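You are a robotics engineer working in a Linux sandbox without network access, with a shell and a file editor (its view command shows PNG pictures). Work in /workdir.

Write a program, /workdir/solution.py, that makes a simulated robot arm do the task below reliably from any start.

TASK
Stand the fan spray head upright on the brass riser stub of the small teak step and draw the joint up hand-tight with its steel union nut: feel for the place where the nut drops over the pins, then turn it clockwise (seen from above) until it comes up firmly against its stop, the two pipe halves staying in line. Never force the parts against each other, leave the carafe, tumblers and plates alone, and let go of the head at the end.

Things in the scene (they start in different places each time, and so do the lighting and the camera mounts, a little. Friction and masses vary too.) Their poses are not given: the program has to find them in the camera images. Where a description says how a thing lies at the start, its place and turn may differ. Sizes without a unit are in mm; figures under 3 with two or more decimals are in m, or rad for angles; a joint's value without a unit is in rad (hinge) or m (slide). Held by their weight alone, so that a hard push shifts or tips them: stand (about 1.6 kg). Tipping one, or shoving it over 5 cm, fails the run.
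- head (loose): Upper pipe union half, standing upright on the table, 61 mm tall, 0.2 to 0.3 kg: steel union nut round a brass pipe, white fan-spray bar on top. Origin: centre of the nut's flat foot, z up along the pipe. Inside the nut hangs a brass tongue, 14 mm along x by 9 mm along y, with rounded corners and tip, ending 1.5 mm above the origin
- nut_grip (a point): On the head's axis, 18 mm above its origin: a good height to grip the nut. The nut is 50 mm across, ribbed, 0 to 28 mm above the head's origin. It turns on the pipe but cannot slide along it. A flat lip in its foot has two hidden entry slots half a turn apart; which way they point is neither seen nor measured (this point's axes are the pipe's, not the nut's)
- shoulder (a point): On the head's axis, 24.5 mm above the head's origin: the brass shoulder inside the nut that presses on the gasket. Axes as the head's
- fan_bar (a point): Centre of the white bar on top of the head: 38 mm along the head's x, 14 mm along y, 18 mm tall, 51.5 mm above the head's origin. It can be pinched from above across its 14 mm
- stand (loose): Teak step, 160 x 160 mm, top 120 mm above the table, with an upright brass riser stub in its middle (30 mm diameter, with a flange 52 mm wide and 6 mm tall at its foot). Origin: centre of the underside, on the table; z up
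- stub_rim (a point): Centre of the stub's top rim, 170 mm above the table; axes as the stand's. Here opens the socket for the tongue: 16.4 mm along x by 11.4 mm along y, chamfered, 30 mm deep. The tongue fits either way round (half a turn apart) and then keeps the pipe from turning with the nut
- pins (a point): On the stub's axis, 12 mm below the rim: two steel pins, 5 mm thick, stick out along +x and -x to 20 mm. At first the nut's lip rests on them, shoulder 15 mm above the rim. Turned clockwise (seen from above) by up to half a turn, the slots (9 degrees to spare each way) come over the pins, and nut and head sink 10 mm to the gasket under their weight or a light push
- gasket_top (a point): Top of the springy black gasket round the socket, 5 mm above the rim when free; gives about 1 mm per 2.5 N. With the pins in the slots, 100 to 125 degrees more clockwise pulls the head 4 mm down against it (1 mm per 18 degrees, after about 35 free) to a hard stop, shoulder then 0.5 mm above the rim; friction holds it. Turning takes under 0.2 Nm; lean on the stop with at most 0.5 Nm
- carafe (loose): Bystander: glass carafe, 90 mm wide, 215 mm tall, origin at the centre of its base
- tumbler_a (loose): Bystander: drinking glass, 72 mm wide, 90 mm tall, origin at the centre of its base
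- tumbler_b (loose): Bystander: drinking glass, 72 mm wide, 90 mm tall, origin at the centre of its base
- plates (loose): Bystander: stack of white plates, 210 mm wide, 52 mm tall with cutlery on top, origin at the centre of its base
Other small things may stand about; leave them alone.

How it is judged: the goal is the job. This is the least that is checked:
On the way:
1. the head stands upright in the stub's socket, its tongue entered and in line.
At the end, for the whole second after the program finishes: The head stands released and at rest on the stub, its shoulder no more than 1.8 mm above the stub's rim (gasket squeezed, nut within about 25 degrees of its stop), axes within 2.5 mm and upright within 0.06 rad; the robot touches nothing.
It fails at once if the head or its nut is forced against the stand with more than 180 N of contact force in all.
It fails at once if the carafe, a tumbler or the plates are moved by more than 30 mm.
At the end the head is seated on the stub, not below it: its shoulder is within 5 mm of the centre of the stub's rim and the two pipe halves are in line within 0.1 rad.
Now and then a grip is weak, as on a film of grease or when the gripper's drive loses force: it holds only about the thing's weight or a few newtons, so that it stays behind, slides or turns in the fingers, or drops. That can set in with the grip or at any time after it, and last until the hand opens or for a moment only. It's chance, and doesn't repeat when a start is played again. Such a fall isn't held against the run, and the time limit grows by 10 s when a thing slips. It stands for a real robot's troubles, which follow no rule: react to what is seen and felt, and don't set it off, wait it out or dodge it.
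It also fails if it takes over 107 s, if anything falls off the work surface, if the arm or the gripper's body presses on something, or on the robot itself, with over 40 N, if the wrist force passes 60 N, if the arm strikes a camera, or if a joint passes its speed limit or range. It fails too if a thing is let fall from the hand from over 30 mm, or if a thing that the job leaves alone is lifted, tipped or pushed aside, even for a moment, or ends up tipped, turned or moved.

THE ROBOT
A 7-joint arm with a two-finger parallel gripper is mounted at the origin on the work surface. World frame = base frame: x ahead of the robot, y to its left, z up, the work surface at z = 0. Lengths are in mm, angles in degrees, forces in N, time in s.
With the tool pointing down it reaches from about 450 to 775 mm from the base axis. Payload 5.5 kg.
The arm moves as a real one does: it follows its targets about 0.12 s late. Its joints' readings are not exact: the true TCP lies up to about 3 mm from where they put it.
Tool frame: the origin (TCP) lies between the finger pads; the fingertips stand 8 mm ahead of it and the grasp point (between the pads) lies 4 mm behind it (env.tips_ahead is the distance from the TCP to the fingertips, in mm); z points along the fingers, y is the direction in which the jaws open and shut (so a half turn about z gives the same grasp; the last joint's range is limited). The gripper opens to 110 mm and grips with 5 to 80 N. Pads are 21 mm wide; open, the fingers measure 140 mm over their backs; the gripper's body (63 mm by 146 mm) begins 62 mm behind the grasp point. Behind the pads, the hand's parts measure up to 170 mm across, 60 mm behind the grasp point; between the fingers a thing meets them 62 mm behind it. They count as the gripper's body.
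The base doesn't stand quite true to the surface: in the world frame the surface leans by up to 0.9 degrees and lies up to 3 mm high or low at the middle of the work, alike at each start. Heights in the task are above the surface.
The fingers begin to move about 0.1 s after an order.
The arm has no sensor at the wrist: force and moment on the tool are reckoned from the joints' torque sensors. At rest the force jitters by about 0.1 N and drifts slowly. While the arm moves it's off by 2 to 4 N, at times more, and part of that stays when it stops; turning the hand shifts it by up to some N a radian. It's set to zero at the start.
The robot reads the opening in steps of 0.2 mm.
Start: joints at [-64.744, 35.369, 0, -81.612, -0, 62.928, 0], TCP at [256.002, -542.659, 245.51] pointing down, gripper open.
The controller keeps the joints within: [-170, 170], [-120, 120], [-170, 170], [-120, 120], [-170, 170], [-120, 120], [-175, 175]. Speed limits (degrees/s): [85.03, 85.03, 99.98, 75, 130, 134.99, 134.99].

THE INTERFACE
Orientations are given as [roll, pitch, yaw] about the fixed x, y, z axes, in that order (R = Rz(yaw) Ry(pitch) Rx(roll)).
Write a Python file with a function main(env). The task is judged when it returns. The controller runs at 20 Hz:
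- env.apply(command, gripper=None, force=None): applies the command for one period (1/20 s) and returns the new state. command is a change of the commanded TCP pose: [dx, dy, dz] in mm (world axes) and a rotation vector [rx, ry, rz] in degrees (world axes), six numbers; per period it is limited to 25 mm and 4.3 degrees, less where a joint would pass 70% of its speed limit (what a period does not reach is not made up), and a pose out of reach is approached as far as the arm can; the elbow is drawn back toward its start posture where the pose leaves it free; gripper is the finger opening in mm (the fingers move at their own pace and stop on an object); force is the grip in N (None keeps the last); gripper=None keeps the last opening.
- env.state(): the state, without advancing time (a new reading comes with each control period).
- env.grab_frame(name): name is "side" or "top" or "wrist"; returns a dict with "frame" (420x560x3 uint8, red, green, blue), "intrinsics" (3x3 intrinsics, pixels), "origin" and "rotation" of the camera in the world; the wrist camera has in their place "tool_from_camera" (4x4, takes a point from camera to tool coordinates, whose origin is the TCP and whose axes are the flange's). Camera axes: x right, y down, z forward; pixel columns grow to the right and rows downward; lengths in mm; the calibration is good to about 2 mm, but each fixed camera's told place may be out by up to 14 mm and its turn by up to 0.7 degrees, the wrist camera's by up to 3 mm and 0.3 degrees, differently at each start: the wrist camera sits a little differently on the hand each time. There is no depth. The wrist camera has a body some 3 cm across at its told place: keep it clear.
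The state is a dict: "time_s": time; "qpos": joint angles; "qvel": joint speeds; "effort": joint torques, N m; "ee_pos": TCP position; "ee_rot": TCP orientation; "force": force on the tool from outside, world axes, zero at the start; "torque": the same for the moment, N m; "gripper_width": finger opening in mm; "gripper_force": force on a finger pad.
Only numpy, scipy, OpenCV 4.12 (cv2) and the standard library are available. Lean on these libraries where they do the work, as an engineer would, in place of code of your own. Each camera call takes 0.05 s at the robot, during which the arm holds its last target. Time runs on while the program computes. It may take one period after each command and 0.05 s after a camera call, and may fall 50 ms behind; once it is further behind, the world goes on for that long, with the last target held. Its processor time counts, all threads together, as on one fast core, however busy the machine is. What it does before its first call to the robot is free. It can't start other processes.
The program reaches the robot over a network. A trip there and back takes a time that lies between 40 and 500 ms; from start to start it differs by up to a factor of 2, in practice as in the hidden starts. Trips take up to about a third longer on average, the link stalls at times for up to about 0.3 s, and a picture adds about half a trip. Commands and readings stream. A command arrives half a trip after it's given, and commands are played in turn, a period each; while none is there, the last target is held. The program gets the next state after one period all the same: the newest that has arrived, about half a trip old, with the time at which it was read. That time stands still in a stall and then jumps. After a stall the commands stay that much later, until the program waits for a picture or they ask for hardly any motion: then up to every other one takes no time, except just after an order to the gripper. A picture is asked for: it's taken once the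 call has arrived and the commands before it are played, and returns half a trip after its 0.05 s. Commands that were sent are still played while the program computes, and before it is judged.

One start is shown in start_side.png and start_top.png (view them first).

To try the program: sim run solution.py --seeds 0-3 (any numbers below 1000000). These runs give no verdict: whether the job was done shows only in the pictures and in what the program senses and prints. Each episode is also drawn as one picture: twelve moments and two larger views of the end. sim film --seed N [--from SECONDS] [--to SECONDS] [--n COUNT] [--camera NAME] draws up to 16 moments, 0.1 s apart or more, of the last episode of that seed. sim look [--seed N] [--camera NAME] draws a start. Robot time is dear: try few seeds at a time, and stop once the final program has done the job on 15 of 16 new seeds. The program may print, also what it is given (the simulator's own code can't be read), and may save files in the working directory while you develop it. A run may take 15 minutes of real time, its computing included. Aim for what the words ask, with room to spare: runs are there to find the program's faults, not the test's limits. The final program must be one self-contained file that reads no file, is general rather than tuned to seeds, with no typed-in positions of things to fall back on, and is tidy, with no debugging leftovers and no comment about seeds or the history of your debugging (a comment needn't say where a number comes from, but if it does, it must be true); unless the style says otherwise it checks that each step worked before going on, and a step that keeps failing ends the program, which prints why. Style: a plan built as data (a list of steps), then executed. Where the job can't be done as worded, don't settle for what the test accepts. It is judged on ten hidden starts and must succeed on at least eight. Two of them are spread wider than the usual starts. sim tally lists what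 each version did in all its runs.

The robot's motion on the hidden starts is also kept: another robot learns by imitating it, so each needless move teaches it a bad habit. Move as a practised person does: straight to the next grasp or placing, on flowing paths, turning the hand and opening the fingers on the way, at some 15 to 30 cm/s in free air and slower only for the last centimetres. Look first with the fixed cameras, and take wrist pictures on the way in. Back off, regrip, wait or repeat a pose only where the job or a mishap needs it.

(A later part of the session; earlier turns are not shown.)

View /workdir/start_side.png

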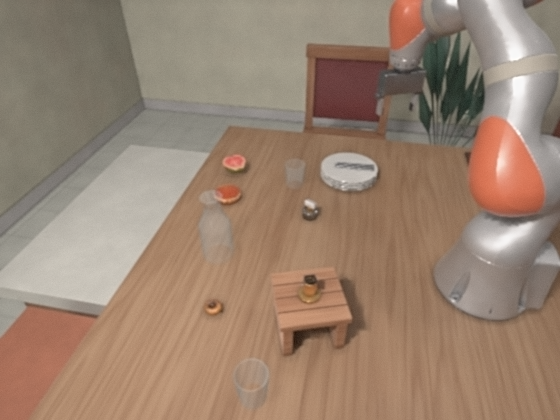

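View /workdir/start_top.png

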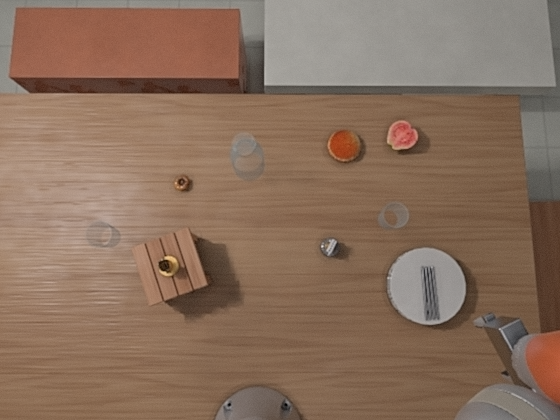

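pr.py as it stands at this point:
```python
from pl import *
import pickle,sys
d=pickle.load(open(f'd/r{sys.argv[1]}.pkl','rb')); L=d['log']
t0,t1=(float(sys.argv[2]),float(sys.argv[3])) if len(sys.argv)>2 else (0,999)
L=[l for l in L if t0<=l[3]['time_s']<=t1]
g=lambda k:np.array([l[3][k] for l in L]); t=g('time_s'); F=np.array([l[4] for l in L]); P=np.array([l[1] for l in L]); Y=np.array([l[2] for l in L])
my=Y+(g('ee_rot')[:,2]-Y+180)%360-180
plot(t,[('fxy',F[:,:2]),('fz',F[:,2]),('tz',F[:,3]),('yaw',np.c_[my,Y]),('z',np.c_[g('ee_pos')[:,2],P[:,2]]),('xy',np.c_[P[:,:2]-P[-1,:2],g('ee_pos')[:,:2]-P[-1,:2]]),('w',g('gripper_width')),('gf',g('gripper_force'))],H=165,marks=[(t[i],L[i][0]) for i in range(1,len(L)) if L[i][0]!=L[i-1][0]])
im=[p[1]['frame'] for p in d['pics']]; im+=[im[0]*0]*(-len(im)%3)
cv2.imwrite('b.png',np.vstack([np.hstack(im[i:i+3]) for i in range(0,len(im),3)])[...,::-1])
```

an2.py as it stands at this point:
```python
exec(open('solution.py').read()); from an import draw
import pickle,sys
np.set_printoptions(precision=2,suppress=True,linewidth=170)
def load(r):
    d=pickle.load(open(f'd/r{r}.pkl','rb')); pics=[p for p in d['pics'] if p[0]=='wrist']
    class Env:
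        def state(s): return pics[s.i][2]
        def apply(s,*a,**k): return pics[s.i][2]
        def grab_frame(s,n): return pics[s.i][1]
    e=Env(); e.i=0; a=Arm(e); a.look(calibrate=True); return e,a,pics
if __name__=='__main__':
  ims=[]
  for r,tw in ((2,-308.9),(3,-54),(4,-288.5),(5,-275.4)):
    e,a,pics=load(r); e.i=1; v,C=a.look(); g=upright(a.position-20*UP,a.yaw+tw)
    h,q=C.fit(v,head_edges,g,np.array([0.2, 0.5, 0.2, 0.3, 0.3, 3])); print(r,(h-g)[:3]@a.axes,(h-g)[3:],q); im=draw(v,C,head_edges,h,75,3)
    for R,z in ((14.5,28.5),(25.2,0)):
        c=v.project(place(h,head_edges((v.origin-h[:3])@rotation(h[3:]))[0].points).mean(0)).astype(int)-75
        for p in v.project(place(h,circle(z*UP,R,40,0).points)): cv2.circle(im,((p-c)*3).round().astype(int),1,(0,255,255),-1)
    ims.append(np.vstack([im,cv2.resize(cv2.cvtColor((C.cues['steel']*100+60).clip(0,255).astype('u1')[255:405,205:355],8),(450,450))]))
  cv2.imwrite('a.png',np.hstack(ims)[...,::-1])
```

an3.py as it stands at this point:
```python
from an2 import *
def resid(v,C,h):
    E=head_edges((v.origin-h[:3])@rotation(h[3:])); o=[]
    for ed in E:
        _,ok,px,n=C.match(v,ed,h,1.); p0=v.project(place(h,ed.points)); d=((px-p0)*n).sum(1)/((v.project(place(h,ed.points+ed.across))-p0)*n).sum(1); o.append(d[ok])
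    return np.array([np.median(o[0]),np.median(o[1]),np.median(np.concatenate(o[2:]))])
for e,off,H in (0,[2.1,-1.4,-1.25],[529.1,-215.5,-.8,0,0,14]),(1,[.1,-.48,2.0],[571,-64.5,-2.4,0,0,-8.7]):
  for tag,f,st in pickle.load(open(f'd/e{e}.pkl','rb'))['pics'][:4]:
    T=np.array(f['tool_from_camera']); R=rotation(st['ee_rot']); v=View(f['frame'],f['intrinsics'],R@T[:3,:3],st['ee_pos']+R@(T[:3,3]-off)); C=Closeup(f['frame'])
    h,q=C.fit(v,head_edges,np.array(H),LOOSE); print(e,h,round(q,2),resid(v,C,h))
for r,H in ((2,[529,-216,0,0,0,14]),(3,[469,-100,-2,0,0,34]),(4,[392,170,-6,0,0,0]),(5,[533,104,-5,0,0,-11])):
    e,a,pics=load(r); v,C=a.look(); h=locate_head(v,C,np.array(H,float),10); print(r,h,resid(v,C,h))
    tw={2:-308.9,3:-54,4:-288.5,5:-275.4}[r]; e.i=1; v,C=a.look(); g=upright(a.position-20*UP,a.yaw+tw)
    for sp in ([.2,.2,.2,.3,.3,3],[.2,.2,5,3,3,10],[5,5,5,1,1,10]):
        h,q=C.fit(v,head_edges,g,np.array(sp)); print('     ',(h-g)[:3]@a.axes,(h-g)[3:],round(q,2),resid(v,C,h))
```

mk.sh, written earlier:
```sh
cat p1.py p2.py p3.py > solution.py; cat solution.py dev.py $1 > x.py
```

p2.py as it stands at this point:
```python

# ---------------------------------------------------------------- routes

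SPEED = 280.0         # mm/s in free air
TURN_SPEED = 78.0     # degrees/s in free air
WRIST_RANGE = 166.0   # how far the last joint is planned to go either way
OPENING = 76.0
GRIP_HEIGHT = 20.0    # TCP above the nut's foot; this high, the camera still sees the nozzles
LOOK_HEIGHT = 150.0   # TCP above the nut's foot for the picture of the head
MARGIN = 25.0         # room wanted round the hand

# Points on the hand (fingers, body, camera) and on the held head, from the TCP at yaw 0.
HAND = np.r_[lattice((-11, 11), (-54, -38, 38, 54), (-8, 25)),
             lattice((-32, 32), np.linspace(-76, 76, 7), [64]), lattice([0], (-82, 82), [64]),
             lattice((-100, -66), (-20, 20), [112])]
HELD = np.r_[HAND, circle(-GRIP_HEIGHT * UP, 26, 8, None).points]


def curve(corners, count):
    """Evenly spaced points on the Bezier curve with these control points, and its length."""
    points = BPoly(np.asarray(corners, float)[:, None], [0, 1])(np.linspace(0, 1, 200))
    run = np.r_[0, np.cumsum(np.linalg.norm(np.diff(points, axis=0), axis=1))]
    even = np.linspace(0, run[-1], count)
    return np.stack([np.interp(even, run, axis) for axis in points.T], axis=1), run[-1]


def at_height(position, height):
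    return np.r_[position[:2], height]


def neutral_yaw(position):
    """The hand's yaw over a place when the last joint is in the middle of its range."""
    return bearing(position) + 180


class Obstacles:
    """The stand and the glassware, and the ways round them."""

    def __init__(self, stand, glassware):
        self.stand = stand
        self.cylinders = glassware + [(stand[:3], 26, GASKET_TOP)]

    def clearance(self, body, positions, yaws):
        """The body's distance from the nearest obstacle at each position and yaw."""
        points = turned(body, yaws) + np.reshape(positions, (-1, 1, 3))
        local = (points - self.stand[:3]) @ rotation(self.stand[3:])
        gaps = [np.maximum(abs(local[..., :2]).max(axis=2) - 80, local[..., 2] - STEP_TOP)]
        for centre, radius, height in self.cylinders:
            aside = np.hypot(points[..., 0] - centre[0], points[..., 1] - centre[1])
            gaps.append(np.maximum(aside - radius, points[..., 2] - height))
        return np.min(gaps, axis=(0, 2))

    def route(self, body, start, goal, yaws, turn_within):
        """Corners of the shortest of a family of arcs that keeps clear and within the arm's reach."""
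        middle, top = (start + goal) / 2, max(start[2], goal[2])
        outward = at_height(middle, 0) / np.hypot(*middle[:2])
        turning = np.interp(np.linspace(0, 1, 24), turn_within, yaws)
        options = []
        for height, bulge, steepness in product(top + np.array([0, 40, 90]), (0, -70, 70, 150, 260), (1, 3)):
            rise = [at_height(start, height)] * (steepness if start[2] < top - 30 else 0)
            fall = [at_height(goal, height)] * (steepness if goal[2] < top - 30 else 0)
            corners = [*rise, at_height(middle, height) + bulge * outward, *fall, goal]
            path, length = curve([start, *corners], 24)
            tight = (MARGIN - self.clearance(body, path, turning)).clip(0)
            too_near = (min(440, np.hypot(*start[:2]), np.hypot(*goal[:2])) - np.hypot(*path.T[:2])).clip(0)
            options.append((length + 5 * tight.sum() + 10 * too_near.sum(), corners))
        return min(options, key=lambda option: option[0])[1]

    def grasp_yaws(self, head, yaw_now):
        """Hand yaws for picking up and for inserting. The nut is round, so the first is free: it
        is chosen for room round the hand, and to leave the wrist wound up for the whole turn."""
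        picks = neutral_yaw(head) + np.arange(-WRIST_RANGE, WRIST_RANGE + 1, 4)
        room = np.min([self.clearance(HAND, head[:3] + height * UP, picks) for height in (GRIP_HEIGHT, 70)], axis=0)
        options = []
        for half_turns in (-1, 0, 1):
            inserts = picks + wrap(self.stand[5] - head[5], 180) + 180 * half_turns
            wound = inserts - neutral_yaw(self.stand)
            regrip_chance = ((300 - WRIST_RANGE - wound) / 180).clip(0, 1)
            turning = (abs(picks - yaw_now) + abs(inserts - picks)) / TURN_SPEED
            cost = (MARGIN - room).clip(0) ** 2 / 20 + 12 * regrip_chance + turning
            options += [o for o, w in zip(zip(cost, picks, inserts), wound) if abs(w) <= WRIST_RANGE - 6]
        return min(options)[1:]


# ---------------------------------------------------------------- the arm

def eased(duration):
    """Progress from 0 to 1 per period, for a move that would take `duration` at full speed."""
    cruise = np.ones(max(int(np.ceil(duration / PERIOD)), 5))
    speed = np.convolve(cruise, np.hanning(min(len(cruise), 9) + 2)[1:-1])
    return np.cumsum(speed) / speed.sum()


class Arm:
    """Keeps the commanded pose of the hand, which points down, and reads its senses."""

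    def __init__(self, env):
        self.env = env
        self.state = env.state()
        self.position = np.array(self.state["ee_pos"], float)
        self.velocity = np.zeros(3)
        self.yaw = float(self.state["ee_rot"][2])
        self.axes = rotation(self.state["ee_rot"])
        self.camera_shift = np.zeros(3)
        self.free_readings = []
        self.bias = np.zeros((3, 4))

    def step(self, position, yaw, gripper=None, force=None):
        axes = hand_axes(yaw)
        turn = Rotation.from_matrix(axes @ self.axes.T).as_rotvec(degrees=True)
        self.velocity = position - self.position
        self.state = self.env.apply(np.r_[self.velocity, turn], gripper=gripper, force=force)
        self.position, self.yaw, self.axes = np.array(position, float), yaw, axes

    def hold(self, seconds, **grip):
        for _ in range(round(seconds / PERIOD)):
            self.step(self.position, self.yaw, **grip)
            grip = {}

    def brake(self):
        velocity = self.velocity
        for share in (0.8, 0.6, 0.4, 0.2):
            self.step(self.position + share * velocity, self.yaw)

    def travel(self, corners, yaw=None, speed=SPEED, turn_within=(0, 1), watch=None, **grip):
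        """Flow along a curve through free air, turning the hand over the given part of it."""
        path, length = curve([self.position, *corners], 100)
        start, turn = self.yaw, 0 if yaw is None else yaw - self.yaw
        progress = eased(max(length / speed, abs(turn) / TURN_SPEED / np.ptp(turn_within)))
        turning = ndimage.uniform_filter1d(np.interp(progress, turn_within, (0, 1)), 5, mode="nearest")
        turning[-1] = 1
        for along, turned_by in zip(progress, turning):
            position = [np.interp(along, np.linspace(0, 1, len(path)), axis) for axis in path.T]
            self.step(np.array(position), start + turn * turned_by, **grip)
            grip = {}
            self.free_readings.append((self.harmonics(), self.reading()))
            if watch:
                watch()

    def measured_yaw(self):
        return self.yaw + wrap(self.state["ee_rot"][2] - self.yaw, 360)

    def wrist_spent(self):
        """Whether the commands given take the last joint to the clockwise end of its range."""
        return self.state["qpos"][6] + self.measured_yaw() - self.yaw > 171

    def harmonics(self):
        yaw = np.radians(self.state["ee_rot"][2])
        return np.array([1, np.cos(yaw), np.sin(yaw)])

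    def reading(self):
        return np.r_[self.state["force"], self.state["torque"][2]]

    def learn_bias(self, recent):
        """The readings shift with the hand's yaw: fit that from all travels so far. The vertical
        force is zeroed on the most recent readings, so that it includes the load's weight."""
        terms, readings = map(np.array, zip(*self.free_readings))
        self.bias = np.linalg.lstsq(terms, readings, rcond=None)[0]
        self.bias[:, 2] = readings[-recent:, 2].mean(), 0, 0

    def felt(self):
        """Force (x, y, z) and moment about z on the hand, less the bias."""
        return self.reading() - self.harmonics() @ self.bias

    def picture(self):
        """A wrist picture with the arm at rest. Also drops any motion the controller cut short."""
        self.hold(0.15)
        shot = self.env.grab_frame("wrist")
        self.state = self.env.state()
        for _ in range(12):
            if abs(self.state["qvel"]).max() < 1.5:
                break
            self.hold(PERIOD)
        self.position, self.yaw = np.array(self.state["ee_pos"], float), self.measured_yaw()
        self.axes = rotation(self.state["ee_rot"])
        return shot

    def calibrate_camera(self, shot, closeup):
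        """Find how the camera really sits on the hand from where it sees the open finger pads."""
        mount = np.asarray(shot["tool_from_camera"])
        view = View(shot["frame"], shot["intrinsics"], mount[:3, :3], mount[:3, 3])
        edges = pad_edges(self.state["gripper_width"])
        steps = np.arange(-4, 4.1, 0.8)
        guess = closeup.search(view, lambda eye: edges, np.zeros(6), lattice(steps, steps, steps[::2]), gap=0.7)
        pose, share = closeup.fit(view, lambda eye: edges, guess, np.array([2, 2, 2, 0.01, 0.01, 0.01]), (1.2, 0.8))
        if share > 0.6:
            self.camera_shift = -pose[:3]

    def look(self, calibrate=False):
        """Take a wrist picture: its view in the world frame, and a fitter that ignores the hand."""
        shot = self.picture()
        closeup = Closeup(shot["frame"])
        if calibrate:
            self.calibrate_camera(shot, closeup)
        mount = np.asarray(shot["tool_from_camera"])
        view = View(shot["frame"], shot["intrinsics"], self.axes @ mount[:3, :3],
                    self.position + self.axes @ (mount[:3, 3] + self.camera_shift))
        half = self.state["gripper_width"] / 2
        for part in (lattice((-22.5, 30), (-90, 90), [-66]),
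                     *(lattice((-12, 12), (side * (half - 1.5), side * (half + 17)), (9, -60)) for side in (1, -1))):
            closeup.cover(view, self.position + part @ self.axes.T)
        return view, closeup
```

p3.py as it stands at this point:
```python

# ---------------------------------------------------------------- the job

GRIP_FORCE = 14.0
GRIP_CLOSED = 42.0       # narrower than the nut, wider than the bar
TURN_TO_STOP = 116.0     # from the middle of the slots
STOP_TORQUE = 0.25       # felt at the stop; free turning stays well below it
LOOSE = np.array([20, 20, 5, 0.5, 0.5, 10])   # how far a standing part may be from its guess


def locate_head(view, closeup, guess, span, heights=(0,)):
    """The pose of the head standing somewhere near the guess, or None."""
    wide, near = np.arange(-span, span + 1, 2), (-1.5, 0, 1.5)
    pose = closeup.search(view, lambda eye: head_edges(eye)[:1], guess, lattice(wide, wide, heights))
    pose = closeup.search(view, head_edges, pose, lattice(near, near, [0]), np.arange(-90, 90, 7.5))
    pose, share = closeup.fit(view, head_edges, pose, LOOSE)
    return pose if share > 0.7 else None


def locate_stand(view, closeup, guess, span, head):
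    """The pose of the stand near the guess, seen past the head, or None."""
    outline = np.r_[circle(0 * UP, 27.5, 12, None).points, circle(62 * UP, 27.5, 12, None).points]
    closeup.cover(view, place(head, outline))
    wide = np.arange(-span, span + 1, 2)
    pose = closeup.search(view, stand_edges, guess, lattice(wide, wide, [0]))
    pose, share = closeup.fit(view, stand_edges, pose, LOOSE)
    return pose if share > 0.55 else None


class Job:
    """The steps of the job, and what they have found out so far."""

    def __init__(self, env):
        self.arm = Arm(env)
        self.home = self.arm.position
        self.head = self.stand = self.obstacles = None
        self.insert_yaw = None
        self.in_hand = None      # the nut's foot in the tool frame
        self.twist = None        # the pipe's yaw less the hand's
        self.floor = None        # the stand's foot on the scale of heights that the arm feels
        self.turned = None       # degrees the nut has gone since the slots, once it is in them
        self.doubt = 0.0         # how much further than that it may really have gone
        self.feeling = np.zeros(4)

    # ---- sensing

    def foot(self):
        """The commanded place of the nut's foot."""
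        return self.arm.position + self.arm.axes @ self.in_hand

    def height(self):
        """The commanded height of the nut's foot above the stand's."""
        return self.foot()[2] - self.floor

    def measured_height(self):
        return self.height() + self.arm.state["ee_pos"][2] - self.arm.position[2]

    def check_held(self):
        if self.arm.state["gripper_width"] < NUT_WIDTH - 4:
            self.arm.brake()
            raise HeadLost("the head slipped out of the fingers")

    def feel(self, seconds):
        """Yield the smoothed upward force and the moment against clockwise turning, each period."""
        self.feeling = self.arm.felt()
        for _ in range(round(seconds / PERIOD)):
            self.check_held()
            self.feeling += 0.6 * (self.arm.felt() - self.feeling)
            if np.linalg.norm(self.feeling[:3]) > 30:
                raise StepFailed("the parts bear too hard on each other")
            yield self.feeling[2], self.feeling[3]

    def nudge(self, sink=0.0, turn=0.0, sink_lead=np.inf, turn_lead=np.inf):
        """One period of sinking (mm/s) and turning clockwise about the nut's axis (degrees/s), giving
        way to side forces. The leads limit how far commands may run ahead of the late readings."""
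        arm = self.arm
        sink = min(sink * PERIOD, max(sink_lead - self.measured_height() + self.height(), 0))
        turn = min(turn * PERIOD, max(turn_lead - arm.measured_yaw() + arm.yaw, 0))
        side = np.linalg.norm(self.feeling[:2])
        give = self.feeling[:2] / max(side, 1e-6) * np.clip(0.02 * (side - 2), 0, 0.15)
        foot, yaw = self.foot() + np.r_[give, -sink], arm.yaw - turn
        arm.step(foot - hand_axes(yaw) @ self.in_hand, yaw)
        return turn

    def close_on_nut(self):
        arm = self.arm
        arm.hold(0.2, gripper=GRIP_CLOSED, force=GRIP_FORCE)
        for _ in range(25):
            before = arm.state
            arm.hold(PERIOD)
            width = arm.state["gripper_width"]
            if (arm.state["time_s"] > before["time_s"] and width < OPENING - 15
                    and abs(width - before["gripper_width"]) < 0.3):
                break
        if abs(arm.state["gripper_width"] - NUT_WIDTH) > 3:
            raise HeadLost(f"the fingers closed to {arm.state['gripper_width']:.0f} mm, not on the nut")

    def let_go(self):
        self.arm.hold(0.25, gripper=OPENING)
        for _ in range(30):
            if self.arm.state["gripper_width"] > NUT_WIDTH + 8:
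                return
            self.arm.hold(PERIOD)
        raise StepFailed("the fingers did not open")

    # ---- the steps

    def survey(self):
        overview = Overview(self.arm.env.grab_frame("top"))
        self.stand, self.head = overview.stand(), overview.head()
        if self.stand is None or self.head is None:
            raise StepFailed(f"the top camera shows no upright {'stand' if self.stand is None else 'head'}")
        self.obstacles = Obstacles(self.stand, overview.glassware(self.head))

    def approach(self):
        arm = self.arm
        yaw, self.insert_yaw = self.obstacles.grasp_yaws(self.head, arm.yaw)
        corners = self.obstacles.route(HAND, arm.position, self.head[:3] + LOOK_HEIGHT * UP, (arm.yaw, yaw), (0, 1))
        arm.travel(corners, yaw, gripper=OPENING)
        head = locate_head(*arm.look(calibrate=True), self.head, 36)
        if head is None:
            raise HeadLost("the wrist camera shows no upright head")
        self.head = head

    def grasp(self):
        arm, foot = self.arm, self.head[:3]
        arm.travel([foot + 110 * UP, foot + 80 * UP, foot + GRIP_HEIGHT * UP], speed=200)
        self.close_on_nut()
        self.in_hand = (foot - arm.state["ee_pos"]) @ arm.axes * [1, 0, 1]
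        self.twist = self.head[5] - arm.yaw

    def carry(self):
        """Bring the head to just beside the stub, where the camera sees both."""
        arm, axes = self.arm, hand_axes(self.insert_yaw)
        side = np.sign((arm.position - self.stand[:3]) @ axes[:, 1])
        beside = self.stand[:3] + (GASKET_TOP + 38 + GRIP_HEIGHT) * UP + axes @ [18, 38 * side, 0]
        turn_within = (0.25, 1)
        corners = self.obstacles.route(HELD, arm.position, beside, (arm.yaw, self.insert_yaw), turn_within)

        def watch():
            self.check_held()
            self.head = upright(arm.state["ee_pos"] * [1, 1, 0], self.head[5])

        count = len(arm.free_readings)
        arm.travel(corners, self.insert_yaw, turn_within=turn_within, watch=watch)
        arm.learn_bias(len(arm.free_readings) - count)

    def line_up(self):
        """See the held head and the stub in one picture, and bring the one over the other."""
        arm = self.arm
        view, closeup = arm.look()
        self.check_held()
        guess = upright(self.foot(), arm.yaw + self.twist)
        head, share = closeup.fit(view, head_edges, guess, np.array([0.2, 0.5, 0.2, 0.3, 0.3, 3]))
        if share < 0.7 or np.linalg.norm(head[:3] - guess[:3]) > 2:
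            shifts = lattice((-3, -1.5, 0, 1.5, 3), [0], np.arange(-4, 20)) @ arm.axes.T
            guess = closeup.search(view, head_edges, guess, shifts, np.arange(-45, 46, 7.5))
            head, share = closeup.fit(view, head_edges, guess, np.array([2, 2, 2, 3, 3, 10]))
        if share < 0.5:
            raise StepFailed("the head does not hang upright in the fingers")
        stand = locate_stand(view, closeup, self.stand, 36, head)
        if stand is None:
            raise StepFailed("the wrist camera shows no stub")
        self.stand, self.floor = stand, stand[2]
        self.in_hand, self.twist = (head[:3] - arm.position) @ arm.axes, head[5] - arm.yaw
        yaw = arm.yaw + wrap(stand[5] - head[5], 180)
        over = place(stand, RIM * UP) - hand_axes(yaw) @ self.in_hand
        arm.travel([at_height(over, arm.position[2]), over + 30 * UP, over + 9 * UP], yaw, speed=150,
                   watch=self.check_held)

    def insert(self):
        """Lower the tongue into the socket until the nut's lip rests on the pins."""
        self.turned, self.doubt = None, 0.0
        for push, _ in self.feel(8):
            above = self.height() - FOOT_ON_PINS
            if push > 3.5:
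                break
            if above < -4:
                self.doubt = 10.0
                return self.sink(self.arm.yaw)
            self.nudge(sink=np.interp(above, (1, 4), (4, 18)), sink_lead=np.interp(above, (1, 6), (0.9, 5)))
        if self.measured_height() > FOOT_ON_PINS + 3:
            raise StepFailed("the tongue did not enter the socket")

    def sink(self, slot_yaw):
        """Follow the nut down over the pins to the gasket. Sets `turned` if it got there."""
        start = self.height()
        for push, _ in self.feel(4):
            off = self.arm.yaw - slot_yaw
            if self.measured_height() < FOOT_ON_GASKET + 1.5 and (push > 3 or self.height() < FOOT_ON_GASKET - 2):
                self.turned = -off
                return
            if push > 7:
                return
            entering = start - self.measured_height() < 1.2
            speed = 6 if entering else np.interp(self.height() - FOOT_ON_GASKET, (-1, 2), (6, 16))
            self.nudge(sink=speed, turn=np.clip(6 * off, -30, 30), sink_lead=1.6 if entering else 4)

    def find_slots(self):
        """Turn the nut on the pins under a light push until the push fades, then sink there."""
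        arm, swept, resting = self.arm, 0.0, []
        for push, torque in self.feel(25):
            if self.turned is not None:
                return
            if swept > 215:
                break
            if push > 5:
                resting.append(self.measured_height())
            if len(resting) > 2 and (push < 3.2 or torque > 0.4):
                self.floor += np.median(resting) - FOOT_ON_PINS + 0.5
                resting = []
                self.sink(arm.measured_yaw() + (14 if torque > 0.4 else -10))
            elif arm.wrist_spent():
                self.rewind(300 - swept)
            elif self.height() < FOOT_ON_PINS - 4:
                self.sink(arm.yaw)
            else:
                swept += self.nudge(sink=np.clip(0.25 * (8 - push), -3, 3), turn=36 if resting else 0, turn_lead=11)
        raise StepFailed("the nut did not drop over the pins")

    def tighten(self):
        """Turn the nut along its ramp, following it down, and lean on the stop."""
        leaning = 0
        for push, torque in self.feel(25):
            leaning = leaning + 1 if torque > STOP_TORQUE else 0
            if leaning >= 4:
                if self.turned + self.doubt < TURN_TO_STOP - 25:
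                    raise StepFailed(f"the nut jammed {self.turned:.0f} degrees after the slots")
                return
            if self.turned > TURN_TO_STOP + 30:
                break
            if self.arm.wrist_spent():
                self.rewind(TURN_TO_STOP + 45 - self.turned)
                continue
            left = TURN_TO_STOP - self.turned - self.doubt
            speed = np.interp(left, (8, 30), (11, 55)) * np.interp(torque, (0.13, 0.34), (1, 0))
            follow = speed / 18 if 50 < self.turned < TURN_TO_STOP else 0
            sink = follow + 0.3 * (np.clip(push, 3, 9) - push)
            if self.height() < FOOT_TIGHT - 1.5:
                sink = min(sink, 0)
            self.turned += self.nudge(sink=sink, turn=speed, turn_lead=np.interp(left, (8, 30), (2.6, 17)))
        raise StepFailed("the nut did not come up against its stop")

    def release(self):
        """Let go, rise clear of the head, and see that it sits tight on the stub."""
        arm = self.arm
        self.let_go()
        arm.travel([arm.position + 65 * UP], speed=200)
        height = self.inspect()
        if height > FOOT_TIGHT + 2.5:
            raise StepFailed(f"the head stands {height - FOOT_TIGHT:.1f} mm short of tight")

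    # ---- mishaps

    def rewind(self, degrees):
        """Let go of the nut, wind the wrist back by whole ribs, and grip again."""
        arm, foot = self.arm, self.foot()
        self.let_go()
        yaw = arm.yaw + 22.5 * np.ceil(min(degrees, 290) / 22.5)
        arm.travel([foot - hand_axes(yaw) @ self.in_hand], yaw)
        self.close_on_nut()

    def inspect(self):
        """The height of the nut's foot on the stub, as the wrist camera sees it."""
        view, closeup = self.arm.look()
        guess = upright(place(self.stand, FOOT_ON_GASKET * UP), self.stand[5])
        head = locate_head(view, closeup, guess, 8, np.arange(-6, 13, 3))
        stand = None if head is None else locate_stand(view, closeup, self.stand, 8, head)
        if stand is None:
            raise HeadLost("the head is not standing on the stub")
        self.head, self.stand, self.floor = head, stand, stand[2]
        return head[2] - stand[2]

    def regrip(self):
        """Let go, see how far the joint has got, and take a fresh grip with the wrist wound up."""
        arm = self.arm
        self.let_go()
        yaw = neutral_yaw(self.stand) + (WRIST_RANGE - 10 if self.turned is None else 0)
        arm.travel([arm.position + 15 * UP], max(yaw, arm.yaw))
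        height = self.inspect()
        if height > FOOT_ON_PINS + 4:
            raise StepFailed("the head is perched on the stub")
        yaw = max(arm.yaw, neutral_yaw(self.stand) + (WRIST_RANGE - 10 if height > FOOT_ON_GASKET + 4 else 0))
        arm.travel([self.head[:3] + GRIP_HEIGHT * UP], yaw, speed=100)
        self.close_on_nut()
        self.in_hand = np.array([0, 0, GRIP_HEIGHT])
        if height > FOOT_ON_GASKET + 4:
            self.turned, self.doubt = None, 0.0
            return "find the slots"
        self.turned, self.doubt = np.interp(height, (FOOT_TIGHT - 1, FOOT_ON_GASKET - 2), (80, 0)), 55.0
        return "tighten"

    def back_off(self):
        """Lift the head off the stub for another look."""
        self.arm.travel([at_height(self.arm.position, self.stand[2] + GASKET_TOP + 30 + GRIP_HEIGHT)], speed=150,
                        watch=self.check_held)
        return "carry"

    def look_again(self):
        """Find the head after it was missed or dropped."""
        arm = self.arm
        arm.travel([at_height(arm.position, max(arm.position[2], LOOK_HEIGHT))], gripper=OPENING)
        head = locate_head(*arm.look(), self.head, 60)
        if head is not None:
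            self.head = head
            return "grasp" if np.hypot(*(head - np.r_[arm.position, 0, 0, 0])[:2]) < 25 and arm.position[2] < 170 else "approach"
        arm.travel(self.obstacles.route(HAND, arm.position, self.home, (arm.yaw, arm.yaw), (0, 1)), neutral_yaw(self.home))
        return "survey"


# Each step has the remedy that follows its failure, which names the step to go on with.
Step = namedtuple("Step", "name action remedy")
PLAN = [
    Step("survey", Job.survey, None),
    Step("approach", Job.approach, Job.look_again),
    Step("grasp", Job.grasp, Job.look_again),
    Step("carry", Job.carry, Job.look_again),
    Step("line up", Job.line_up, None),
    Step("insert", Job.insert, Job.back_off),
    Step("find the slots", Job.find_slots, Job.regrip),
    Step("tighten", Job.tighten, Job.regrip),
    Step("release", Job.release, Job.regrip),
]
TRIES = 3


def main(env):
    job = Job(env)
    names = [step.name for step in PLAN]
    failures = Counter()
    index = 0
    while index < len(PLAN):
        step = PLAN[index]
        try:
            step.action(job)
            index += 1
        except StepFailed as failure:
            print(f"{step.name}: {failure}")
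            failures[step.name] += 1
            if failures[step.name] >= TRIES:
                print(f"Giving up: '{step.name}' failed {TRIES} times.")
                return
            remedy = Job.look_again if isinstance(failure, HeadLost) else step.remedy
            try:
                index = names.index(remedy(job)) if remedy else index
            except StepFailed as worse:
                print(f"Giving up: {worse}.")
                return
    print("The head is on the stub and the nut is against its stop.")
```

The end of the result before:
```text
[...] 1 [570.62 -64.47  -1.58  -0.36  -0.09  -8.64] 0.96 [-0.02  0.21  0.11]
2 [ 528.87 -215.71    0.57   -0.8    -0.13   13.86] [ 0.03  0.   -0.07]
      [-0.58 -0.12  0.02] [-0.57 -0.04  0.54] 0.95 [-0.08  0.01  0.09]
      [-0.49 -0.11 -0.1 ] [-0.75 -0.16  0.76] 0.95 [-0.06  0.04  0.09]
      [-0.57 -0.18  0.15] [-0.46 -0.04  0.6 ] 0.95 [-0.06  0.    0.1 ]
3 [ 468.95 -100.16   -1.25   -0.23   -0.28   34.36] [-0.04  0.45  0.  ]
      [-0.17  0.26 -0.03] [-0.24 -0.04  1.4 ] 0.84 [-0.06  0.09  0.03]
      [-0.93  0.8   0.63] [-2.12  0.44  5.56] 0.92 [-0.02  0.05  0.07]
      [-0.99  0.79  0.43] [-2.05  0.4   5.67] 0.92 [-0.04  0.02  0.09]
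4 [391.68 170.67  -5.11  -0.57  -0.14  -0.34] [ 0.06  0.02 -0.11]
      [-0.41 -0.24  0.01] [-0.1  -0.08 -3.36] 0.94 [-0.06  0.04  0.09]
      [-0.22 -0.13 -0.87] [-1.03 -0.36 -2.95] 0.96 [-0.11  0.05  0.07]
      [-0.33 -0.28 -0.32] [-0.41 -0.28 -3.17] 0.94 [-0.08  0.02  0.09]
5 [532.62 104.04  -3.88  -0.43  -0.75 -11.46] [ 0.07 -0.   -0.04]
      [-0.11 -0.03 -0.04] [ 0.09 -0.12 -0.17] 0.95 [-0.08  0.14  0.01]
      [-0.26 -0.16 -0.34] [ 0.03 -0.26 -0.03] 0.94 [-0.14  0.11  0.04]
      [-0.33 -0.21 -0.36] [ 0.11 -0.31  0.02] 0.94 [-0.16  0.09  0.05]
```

```bash
cd /workdir; python3 - <<'E'
s=open('p2.py').read()
s=s.replace('''    def wrist_spent(self):
        """Whether the commands given take the last joint to the clockwise end of its range."""
        return self.state["qpos"][6] + self.measured_yaw() - self.yaw > 171
''','''    def wrist_angle(self):
        """Where the commands given so far take the last joint; it grows clockwise."""
        return self.state["qpos"][6] + self.measured_yaw() - self.yaw
''')
s=s.replace("        self.bias = np.zeros((3, 4))\n","        self.bias = np.zeros((3, 4))\n        self.torque_noise = 0.0\n")
s=s.replace("        self.bias[:, 2] = readings","        self.torque_noise = np.std((readings - terms @ self.bias)[:, 3])\n        self.bias[:, 2] = readings")
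s=s.replace("WRIST_RANGE = 166.0   # how far the last joint is planned to go either way","WRIST_RANGE = 166.0   # how far the last joint is planned to go either way\nWRIST_LIMIT = 172.0   # and how far it may go")
open('p2.py','w').write(s)
s=open('p3.py').read()
a=s.index("        head, share = closeup.fit(view, head_edges, guess, np.array([0.2");b=s.index("        stand = locate_stand(view, closeup, self.stand, 36")
s=s[:a]+'''        shifts = lattice((-1.5, 0, 1.5), [0], np.arange(-3, 15)) @ arm.axes.T
        guess = closeup.search(view, head_edges, guess, shifts, np.arange(-28, 29, 7))
        head, share = closeup.fit(view, head_edges, guess, np.array([1, 1, 1, 1, 1, 10]))
        if share < 0.65:
            raise StepFailed("the head does not hang upright in the fingers")
'''+s[b:]
a=s.index("    def insert(self)");b=s.index("    def release(self)")
s=s[:a]+'''    def insert(self):
        """Lower the tongue into the socket until the nut's lip rests on the pins."""
        self.turned, self.doubt = None, 0.0
        for push, _ in self.feel(8):
            above = self.height() - FOOT_ON_PINS
            if push > 3.5:
                break
            if above < -4.5:
                self.doubt = 12.0
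                return self.sink(self.arm.yaw)
            self.nudge(sink=np.interp(above, (0.5, 4), (4, 20)), sink_lead=np.interp(above, (0.5, 6), (1, 6)))
        if self.measured_height() > FOOT_ON_PINS + 3:
            raise StepFailed("the tongue did not enter the socket")

    def sink(self, slot_yaw):
        """Turn to the slots and follow the nut down to the gasket. Sets `turned` if it gets there."""
        arm, start = self.arm, self.height()
        for push, _ in self.feel(5):
            if self.measured_height() < FOOT_ON_GASKET + 2 and (push > 3.5 or self.height() < FOOT_ON_GASKET - 1.5):
                self.turned = slot_yaw - arm.yaw
                return
            if push > 7 and abs(arm.measured_yaw() - slot_yaw) < 2:
                return
            entered = start - self.measured_height() > 1
            speed = np.interp(self.height() - FOOT_ON_GASKET, (-1, 2), (7, 18)) if entered else 7
            self.nudge(sink=speed * np.interp(push, (3.5, 9), (1, 0)), sink_lead=5 if entered else 1.6,
                       turn=np.clip(6 * (arm.yaw - slot_yaw), -30, 30))

    def find_slots(self):
        """Turn the nut on the pins under a light push until the push fades, then sink there.
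        The search goes backwards only if the wrist has no half turn left clockwise."""
        arm, swept, resting = self.arm, 0.0, []
        way = 1 if arm.wrist_angle() < 5 else -1
        jam = 0.3 + 2.5 * arm.torque_noise
        for push, torque in self.feel(20):
            if self.turned is not None:
                return
            if swept > 215 or way * arm.wrist_angle() > WRIST_LIMIT or self.height() < FOOT_ON_GASKET:
                break
            if push > 5:
                resting.append(self.measured_height())
            if len(resting) > 2 and (push < 3.4 or way * torque > jam):
                self.floor += np.median(resting) - FOOT_ON_PINS + 0.5
                resting = []
                self.sink(arm.measured_yaw() + way * (-10 if push < 3.4 else 14))
            else:
                swept += abs(self.nudge(sink=np.clip(0.25 * (8 - push), -3, 3),
                                        turn=38 * way if resting else 0, turn_lead=12))
        raise StepFailed("the nut did not drop over the pins")

    def tighten(self):
        """Turn the nut along its ramp, following it down, and lean on the stop."""
        arm=self.arm; light=False
        for push, torque in self.feel(25):
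            if self.turned > 150: return
            if arm.wrist_angle() > WRIST_LIMIT:
                self.rewind(TURN_TO_STOP + 45 - self.turned)
                continue
            left = TURN_TO_STOP - self.turned - self.doubt
            if not light: arm.hold(PERIOD,force=6.5); light=True
            speed = np.interp(left, (4, 26), (14, 55))
            follow = speed / 18 if 60 < self.turned < TURN_TO_STOP else 0
            sink = follow + 0.3 * (np.clip(push, 2.5, 6) - push)
            if self.height() < FOOT_TIGHT - 1.5:
                sink = min(sink, 0)
            self.turned += self.nudge(sink=sink, turn=speed, turn_lead=np.interp(left, (4, 26), (4.5, 17)))
        raise StepFailed("the nut did not come up against its stop")

'''+s[b:]
s=s.replace('''        turn = min(turn * PERIOD, max(turn_lead - arm.measured_yaw() + arm.yaw, 0))
''','''        room = max(turn_lead - abs(arm.measured_yaw() - arm.yaw), 0)
        turn = np.clip(np.clip(turn * PERIOD, -room, room), min(self.spin, 0) - 0.5, max(self.spin, 0) + 0.5)
''').replace('''        arm.step(foot - hand_axes(yaw) @ self.in_hand, yaw)
        return turn''','''        self.in_hand = self.in_hand - 0.5 * np.r_[give, 0] @ arm.axes
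        arm.step(foot - hand_axes(yaw) @ self.in_hand, yaw)
        self.spin = turn
        return turn''').replace("np.clip(0.02 * (side - 2), 0, 0.15)","np.clip(0.015 * (side - 2), 0, 0.1)").replace("        self.feeling = np.zeros(4)\n","        self.feeling = np.zeros(4)\n        self.spin = 0.0\n")
open('p3.py','w').write(s)
E
sh mk.sh; sim run x.py --seeds 10,2,5; for i in 6 7 8; do python3 pr.py $i 11 99; cp a.png c$i.png; done;  python3 -c "
import cv2,numpy as np
cv2.imwrite('a.png',np.vstack([cv2.imread(f'c{i}.png')[j*165:(j+1)*165] for i in (6,7,8) for j in (0,1,2,6)]))"
```

View /workdir/a.png

```text
seed 10: stopped at 45.30 s: the force at the wrist passed 60 N (45.3 s, 1.1 s of it while the program computed)
  peaks (forces smoothed over 0.04 s; joint_speed as a share of its limit): {'wrist_N': 66.34, 'joint_speed': 0.57}
  printed:
    [0.0] survey q7 -0 S [507.5  48.    0.    0.    0.  -20. ] H [465.  -97.5   0.    0.    0.   32. ]
    [3.1] approach q7 87 H [ 468.99 -100.18   -1.13   -0.22   -0.31   34.34] cam [-2.11 -1.51 -0.92] yaws 82 210 room [25.12]
    [4.7] grasp q7 87 inhand [-0.    0.   20.01] twist -47.8176787865204 S [507.5  48.    0.    0.    0.  -20. ]
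    [8.7] line up q7 -14 inhand [-0.39  0.79 22.22] twist -48.30759018244322 S [511.32  47.27  -3.08   0.26  -0.03 -20.49]
    [11.3] insert q7 -19 h 158.2 floor 0.0 turned None yaw 208 felt [-2.1   0.34  5.86  0.28]
    [14.7] find the slots q7 56 h 151.3 floor -2.0 turned -0.0001330542441024818 yaw 125 felt [-0.19  1.84  0.99  0.17]
    [21.8] tighten q7 157 h 146.1 floor -2.0 turned 150.22635573461147 yaw 20 felt [-1.07 -2.8   3.82  0.33]
       lowfit release stand_edges [512.2   46.35  -1.63   0.21  -0.22 -21.05] 0.25
    [23.2] release q7 162 rel [  -4.    -50.72 -142.92] [ 0.    0.   34.34] S [511.32  47.27  -3.08   0.26  -0.03 -20.49]
    max side 5.5 up 16.6 tz 0.46
    release: the head is not standing on the stub
       lowfit release head_edges [532.81  56.36  -0.09  -0.03   0.11  14.02] 0.27
    [26.9] survey q7 5 S [ 747. -365.    0.    0.    0.  -74.] H [520.5  60.    0.    0.    0.  -66. ]
       lowfit approach <lambda> [ 2.06  1.46  0.56 -0.    0.   -0.  ] 0.73
       lowfit approach head_edges [498.93  81.53   3.37  -0.02  -0.06 -29.32] 0.31
    [30.6] approach q7 75 H [520.5  60.    0.    0.    0.  -66. ] cam [-2.06 -1.46 -0.56] yaws 117 289 room [108.99]
    approach: the wrist camera shows no upright head
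       lowfit approach head_edges [500.72 110.82   7.54   0.19  -0.   -40.32] 0.35
    [34.5] survey q7 -1 S [ 752.5 -357.     0.     0.     0.   -84. ] H [523.   59.5   0.    0.    0.  -64. ]
       lowfit approach head_edges [520.04  94.78  -7.6    3.09  -0.03 -88.3 ] 0.3
    [38.2] approach q7 62 H [523.   59.5   0.    0.    0.  -64. ] cam [-2.23 -1.5  -0.69] yaws 128 288 room [91.38]
    approach: the wrist camera shows no upright head
       lowfit approach head_edges [474.61 108.3    5.46   2.89   0.03 -43.16] 0.3
    [42.2] survey q7 -2 S [ 755.5 -362.5    0.     0.     0.   -86. ] H [520.5  70.    0.    0.    0.  -38. ]
    [45.2] approach q7 35 H [520.5  70.    0.    0.    0.  -38. ] cam [-2.23 -1.5  -0.69] yaws 156 290 room [87.54]
    saved r8
seed 2: ran (22.45 s, 0.36 s of it while the program computed)
  peaks (forces smoothed over 0.04 s; joint_speed as a share of its limit): {'wrist_N': 12.25, 'joint_speed': 0.49}
  printed:
    [0.0] survey q7 0 S [550.5 120.5   0.    0.    0.  -24. ] H [640.  -95.5   0.    0.    0.  -14. ]
    [3.3] approach q7 19 H [628.76 -98.87  -0.93  -0.34  -0.34 -13.21] cam [-2.76  0.86  0.14] yaws 158 328 room [40.29]
    [4.9] grasp q7 17 inhand [ 0.    0.   20.01] twist -170.71265165089562 S [550.5 120.5   0.    0.    0.  -24. ]
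    [9.6] line up q7 -124 inhand [ 0.29 -0.41 21.51] twist -170.4404717619144 S [542.13 116.59  -4.3   -0.05  -0.58 -23.92]
    [11.7] insert q7 -129 h 159.1 floor 0.0 turned None yaw 327 felt [-0.15 -0.71  6.55  0.01]
    [14.4] find the slots q7 -72 h 150.6 floor -1.1 turned -0.0014702185042665405 yaw 261 felt [-0.47 -0.69  0.9  -0.04]
    [19.7] tighten q7 70 h 146.1 floor -1.1 turned 150.01961856330257 yaw 111 felt [-0.2   0.38  2.    0.37]
    [21.0] release q7 77 rel [ 0.06 -0.04  0.93] [  0.26  -0.02 -47.72] S [539.96 115.19  -4.74  -0.84  -0.49 -27.74]
    max side 5.1 up 15.7 tz 0.48
    The head is on the stub and the nut is against its stop.
    saved r7
seed 5: ran (21.4 s, 0.23 s of it while the program computed)
  peaks (forces smoothed over 0.04 s; joint_speed as a share of its limit): {'wrist_N': 12.96, 'joint_speed': 0.4}
  printed:
    [0.0] survey q7 -0 S [ 462. -235.    0.    0.    0.  -12.] H [603.  60.   0.   0.   0. -44.]
    [3.7] approach q7 -58 H [605.05  63.47  -3.09  -0.05  -0.55 -43.88] cam [ 1.69  1.14 -0.83] yaws 256 288 room [67.87]
    [5.2] grasp q7 -61 inhand [-0.02 -0.   20.  ] twist -299.5547709013459 S [ 462. -235.    0.    0.    0.  -12.]
    [8.4] line up q7 -131 inhand [ 0.61 -0.41 21.06] twist -299.4157474501346 S [ 473.56 -239.8     0.17    0.03   -0.85  -12.37]
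    [10.3] insert q7 -132 h 159.6 floor 0.0 turned None yaw 287 felt [ 0.57 -0.28  6.35 -0.3 ]
    [13.5] find the slots q7 -56 h 150.6 floor -0.5 turned -0.002806914750294709 yaw 204 felt [-0.34 -3.26  0.41 -0.04]
    [18.7] tighten q7 89 h 146.1 floor -0.5 turned 150.50915319825467 yaw 53 felt [0.45 0.96 3.49 0.22]
    [20.0] release q7 95 rel [-0.15  0.08  0.71] [ -0.68  -0.53 -32.88] S [ 472.52 -238.56   -1.34    0.26   -0.24  -12.75]
    max side 4.2 up 15.7 tz 0.43
    The head is on the stub and the nut is against its stop.
    saved r6
seed 2 drawn, picture: /workdir/pics/film_13_2.png
seed 5 drawn, picture: /workdir/pics/film_13_5.png
seed 10 drawn, picture: /workdir/pics/film_13_10.png
3 run
```

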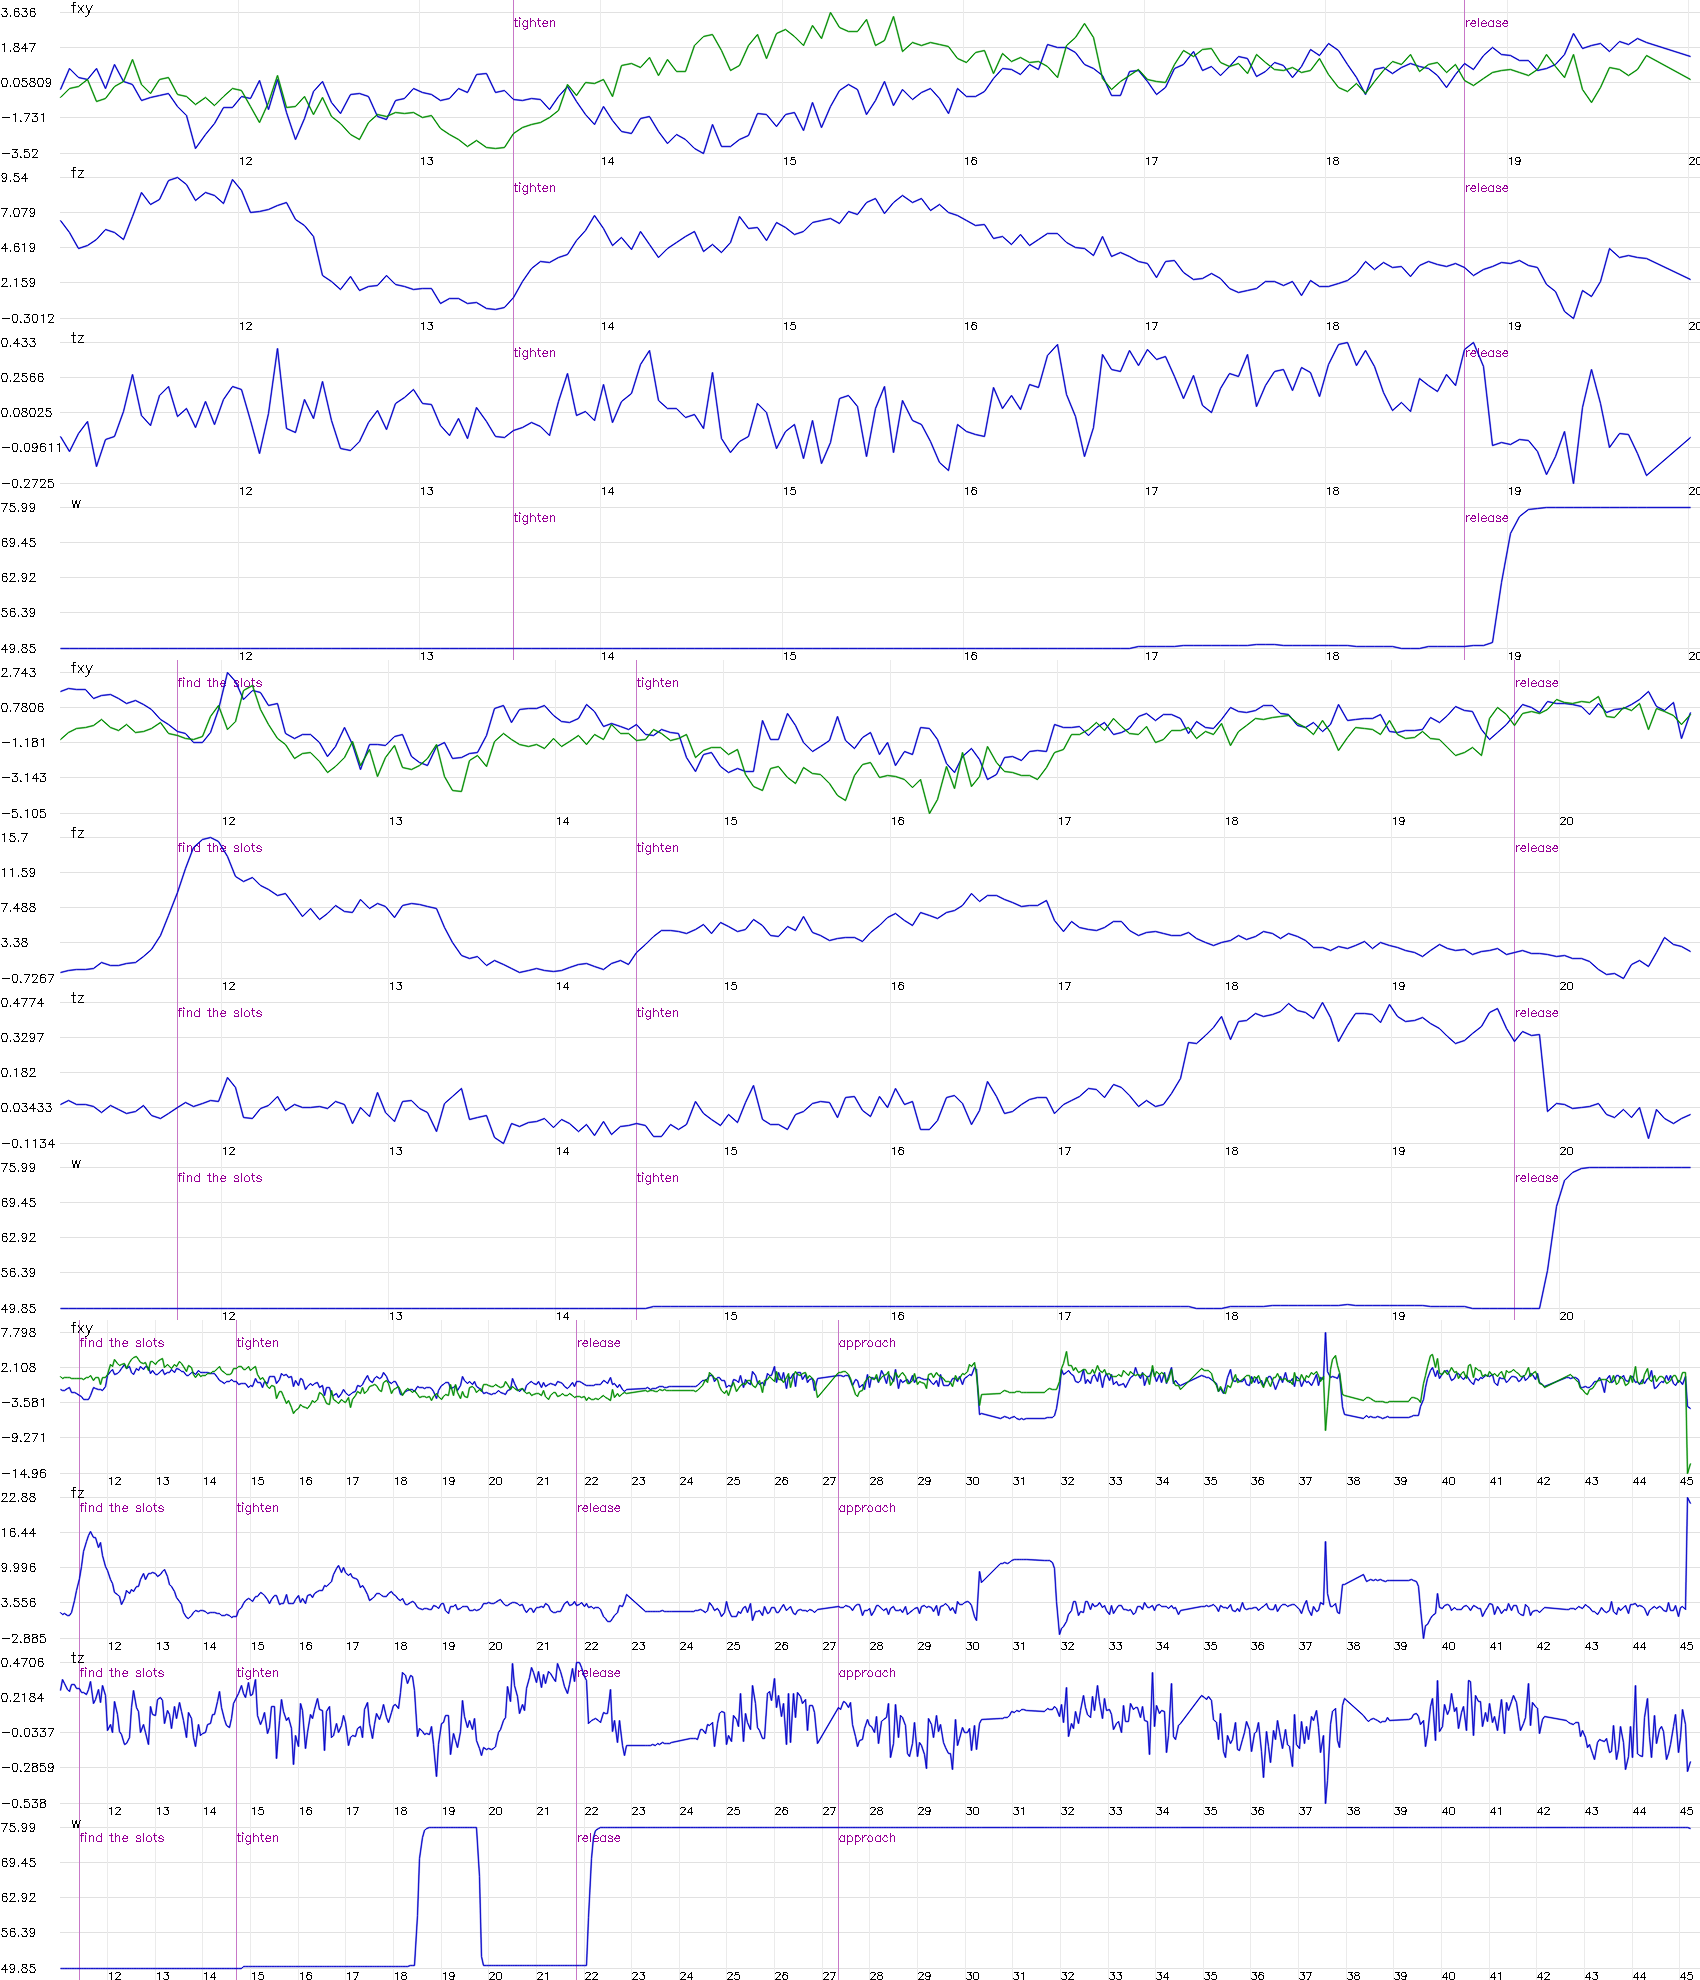

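```bash
cd /workdir; cat > an3.py <<'E'
from an2 import *
e,a,pics=load(8); e.i=2; v,C=a.look(); S=np.array([511.32,47.27,-3.08,.26,-.03,-20.49])
h=locate_head(v,C,upright(place(S,150*UP),S[5]),8,np.arange(-6,13,3)); print(h)
print(locate_stand(v,C,S,8,h)); s,q=C.fit(v,stand_edges,S,LOOSE); print(s,q)
cv2.imwrite('a.png',np.hstack([draw(v,C,stand_edges,s,200,2),draw(v,C,head_edges,h,100,4)])[...,::-1])
E
python3 an3.py
```

View /workdir/a.png

```text
[511.13  46.71 143.52   0.07  -0.24 -62.76]
None
[512.08  46.63  -2.13   0.28  -0.09 -21.05] 0.24705882352941178
```

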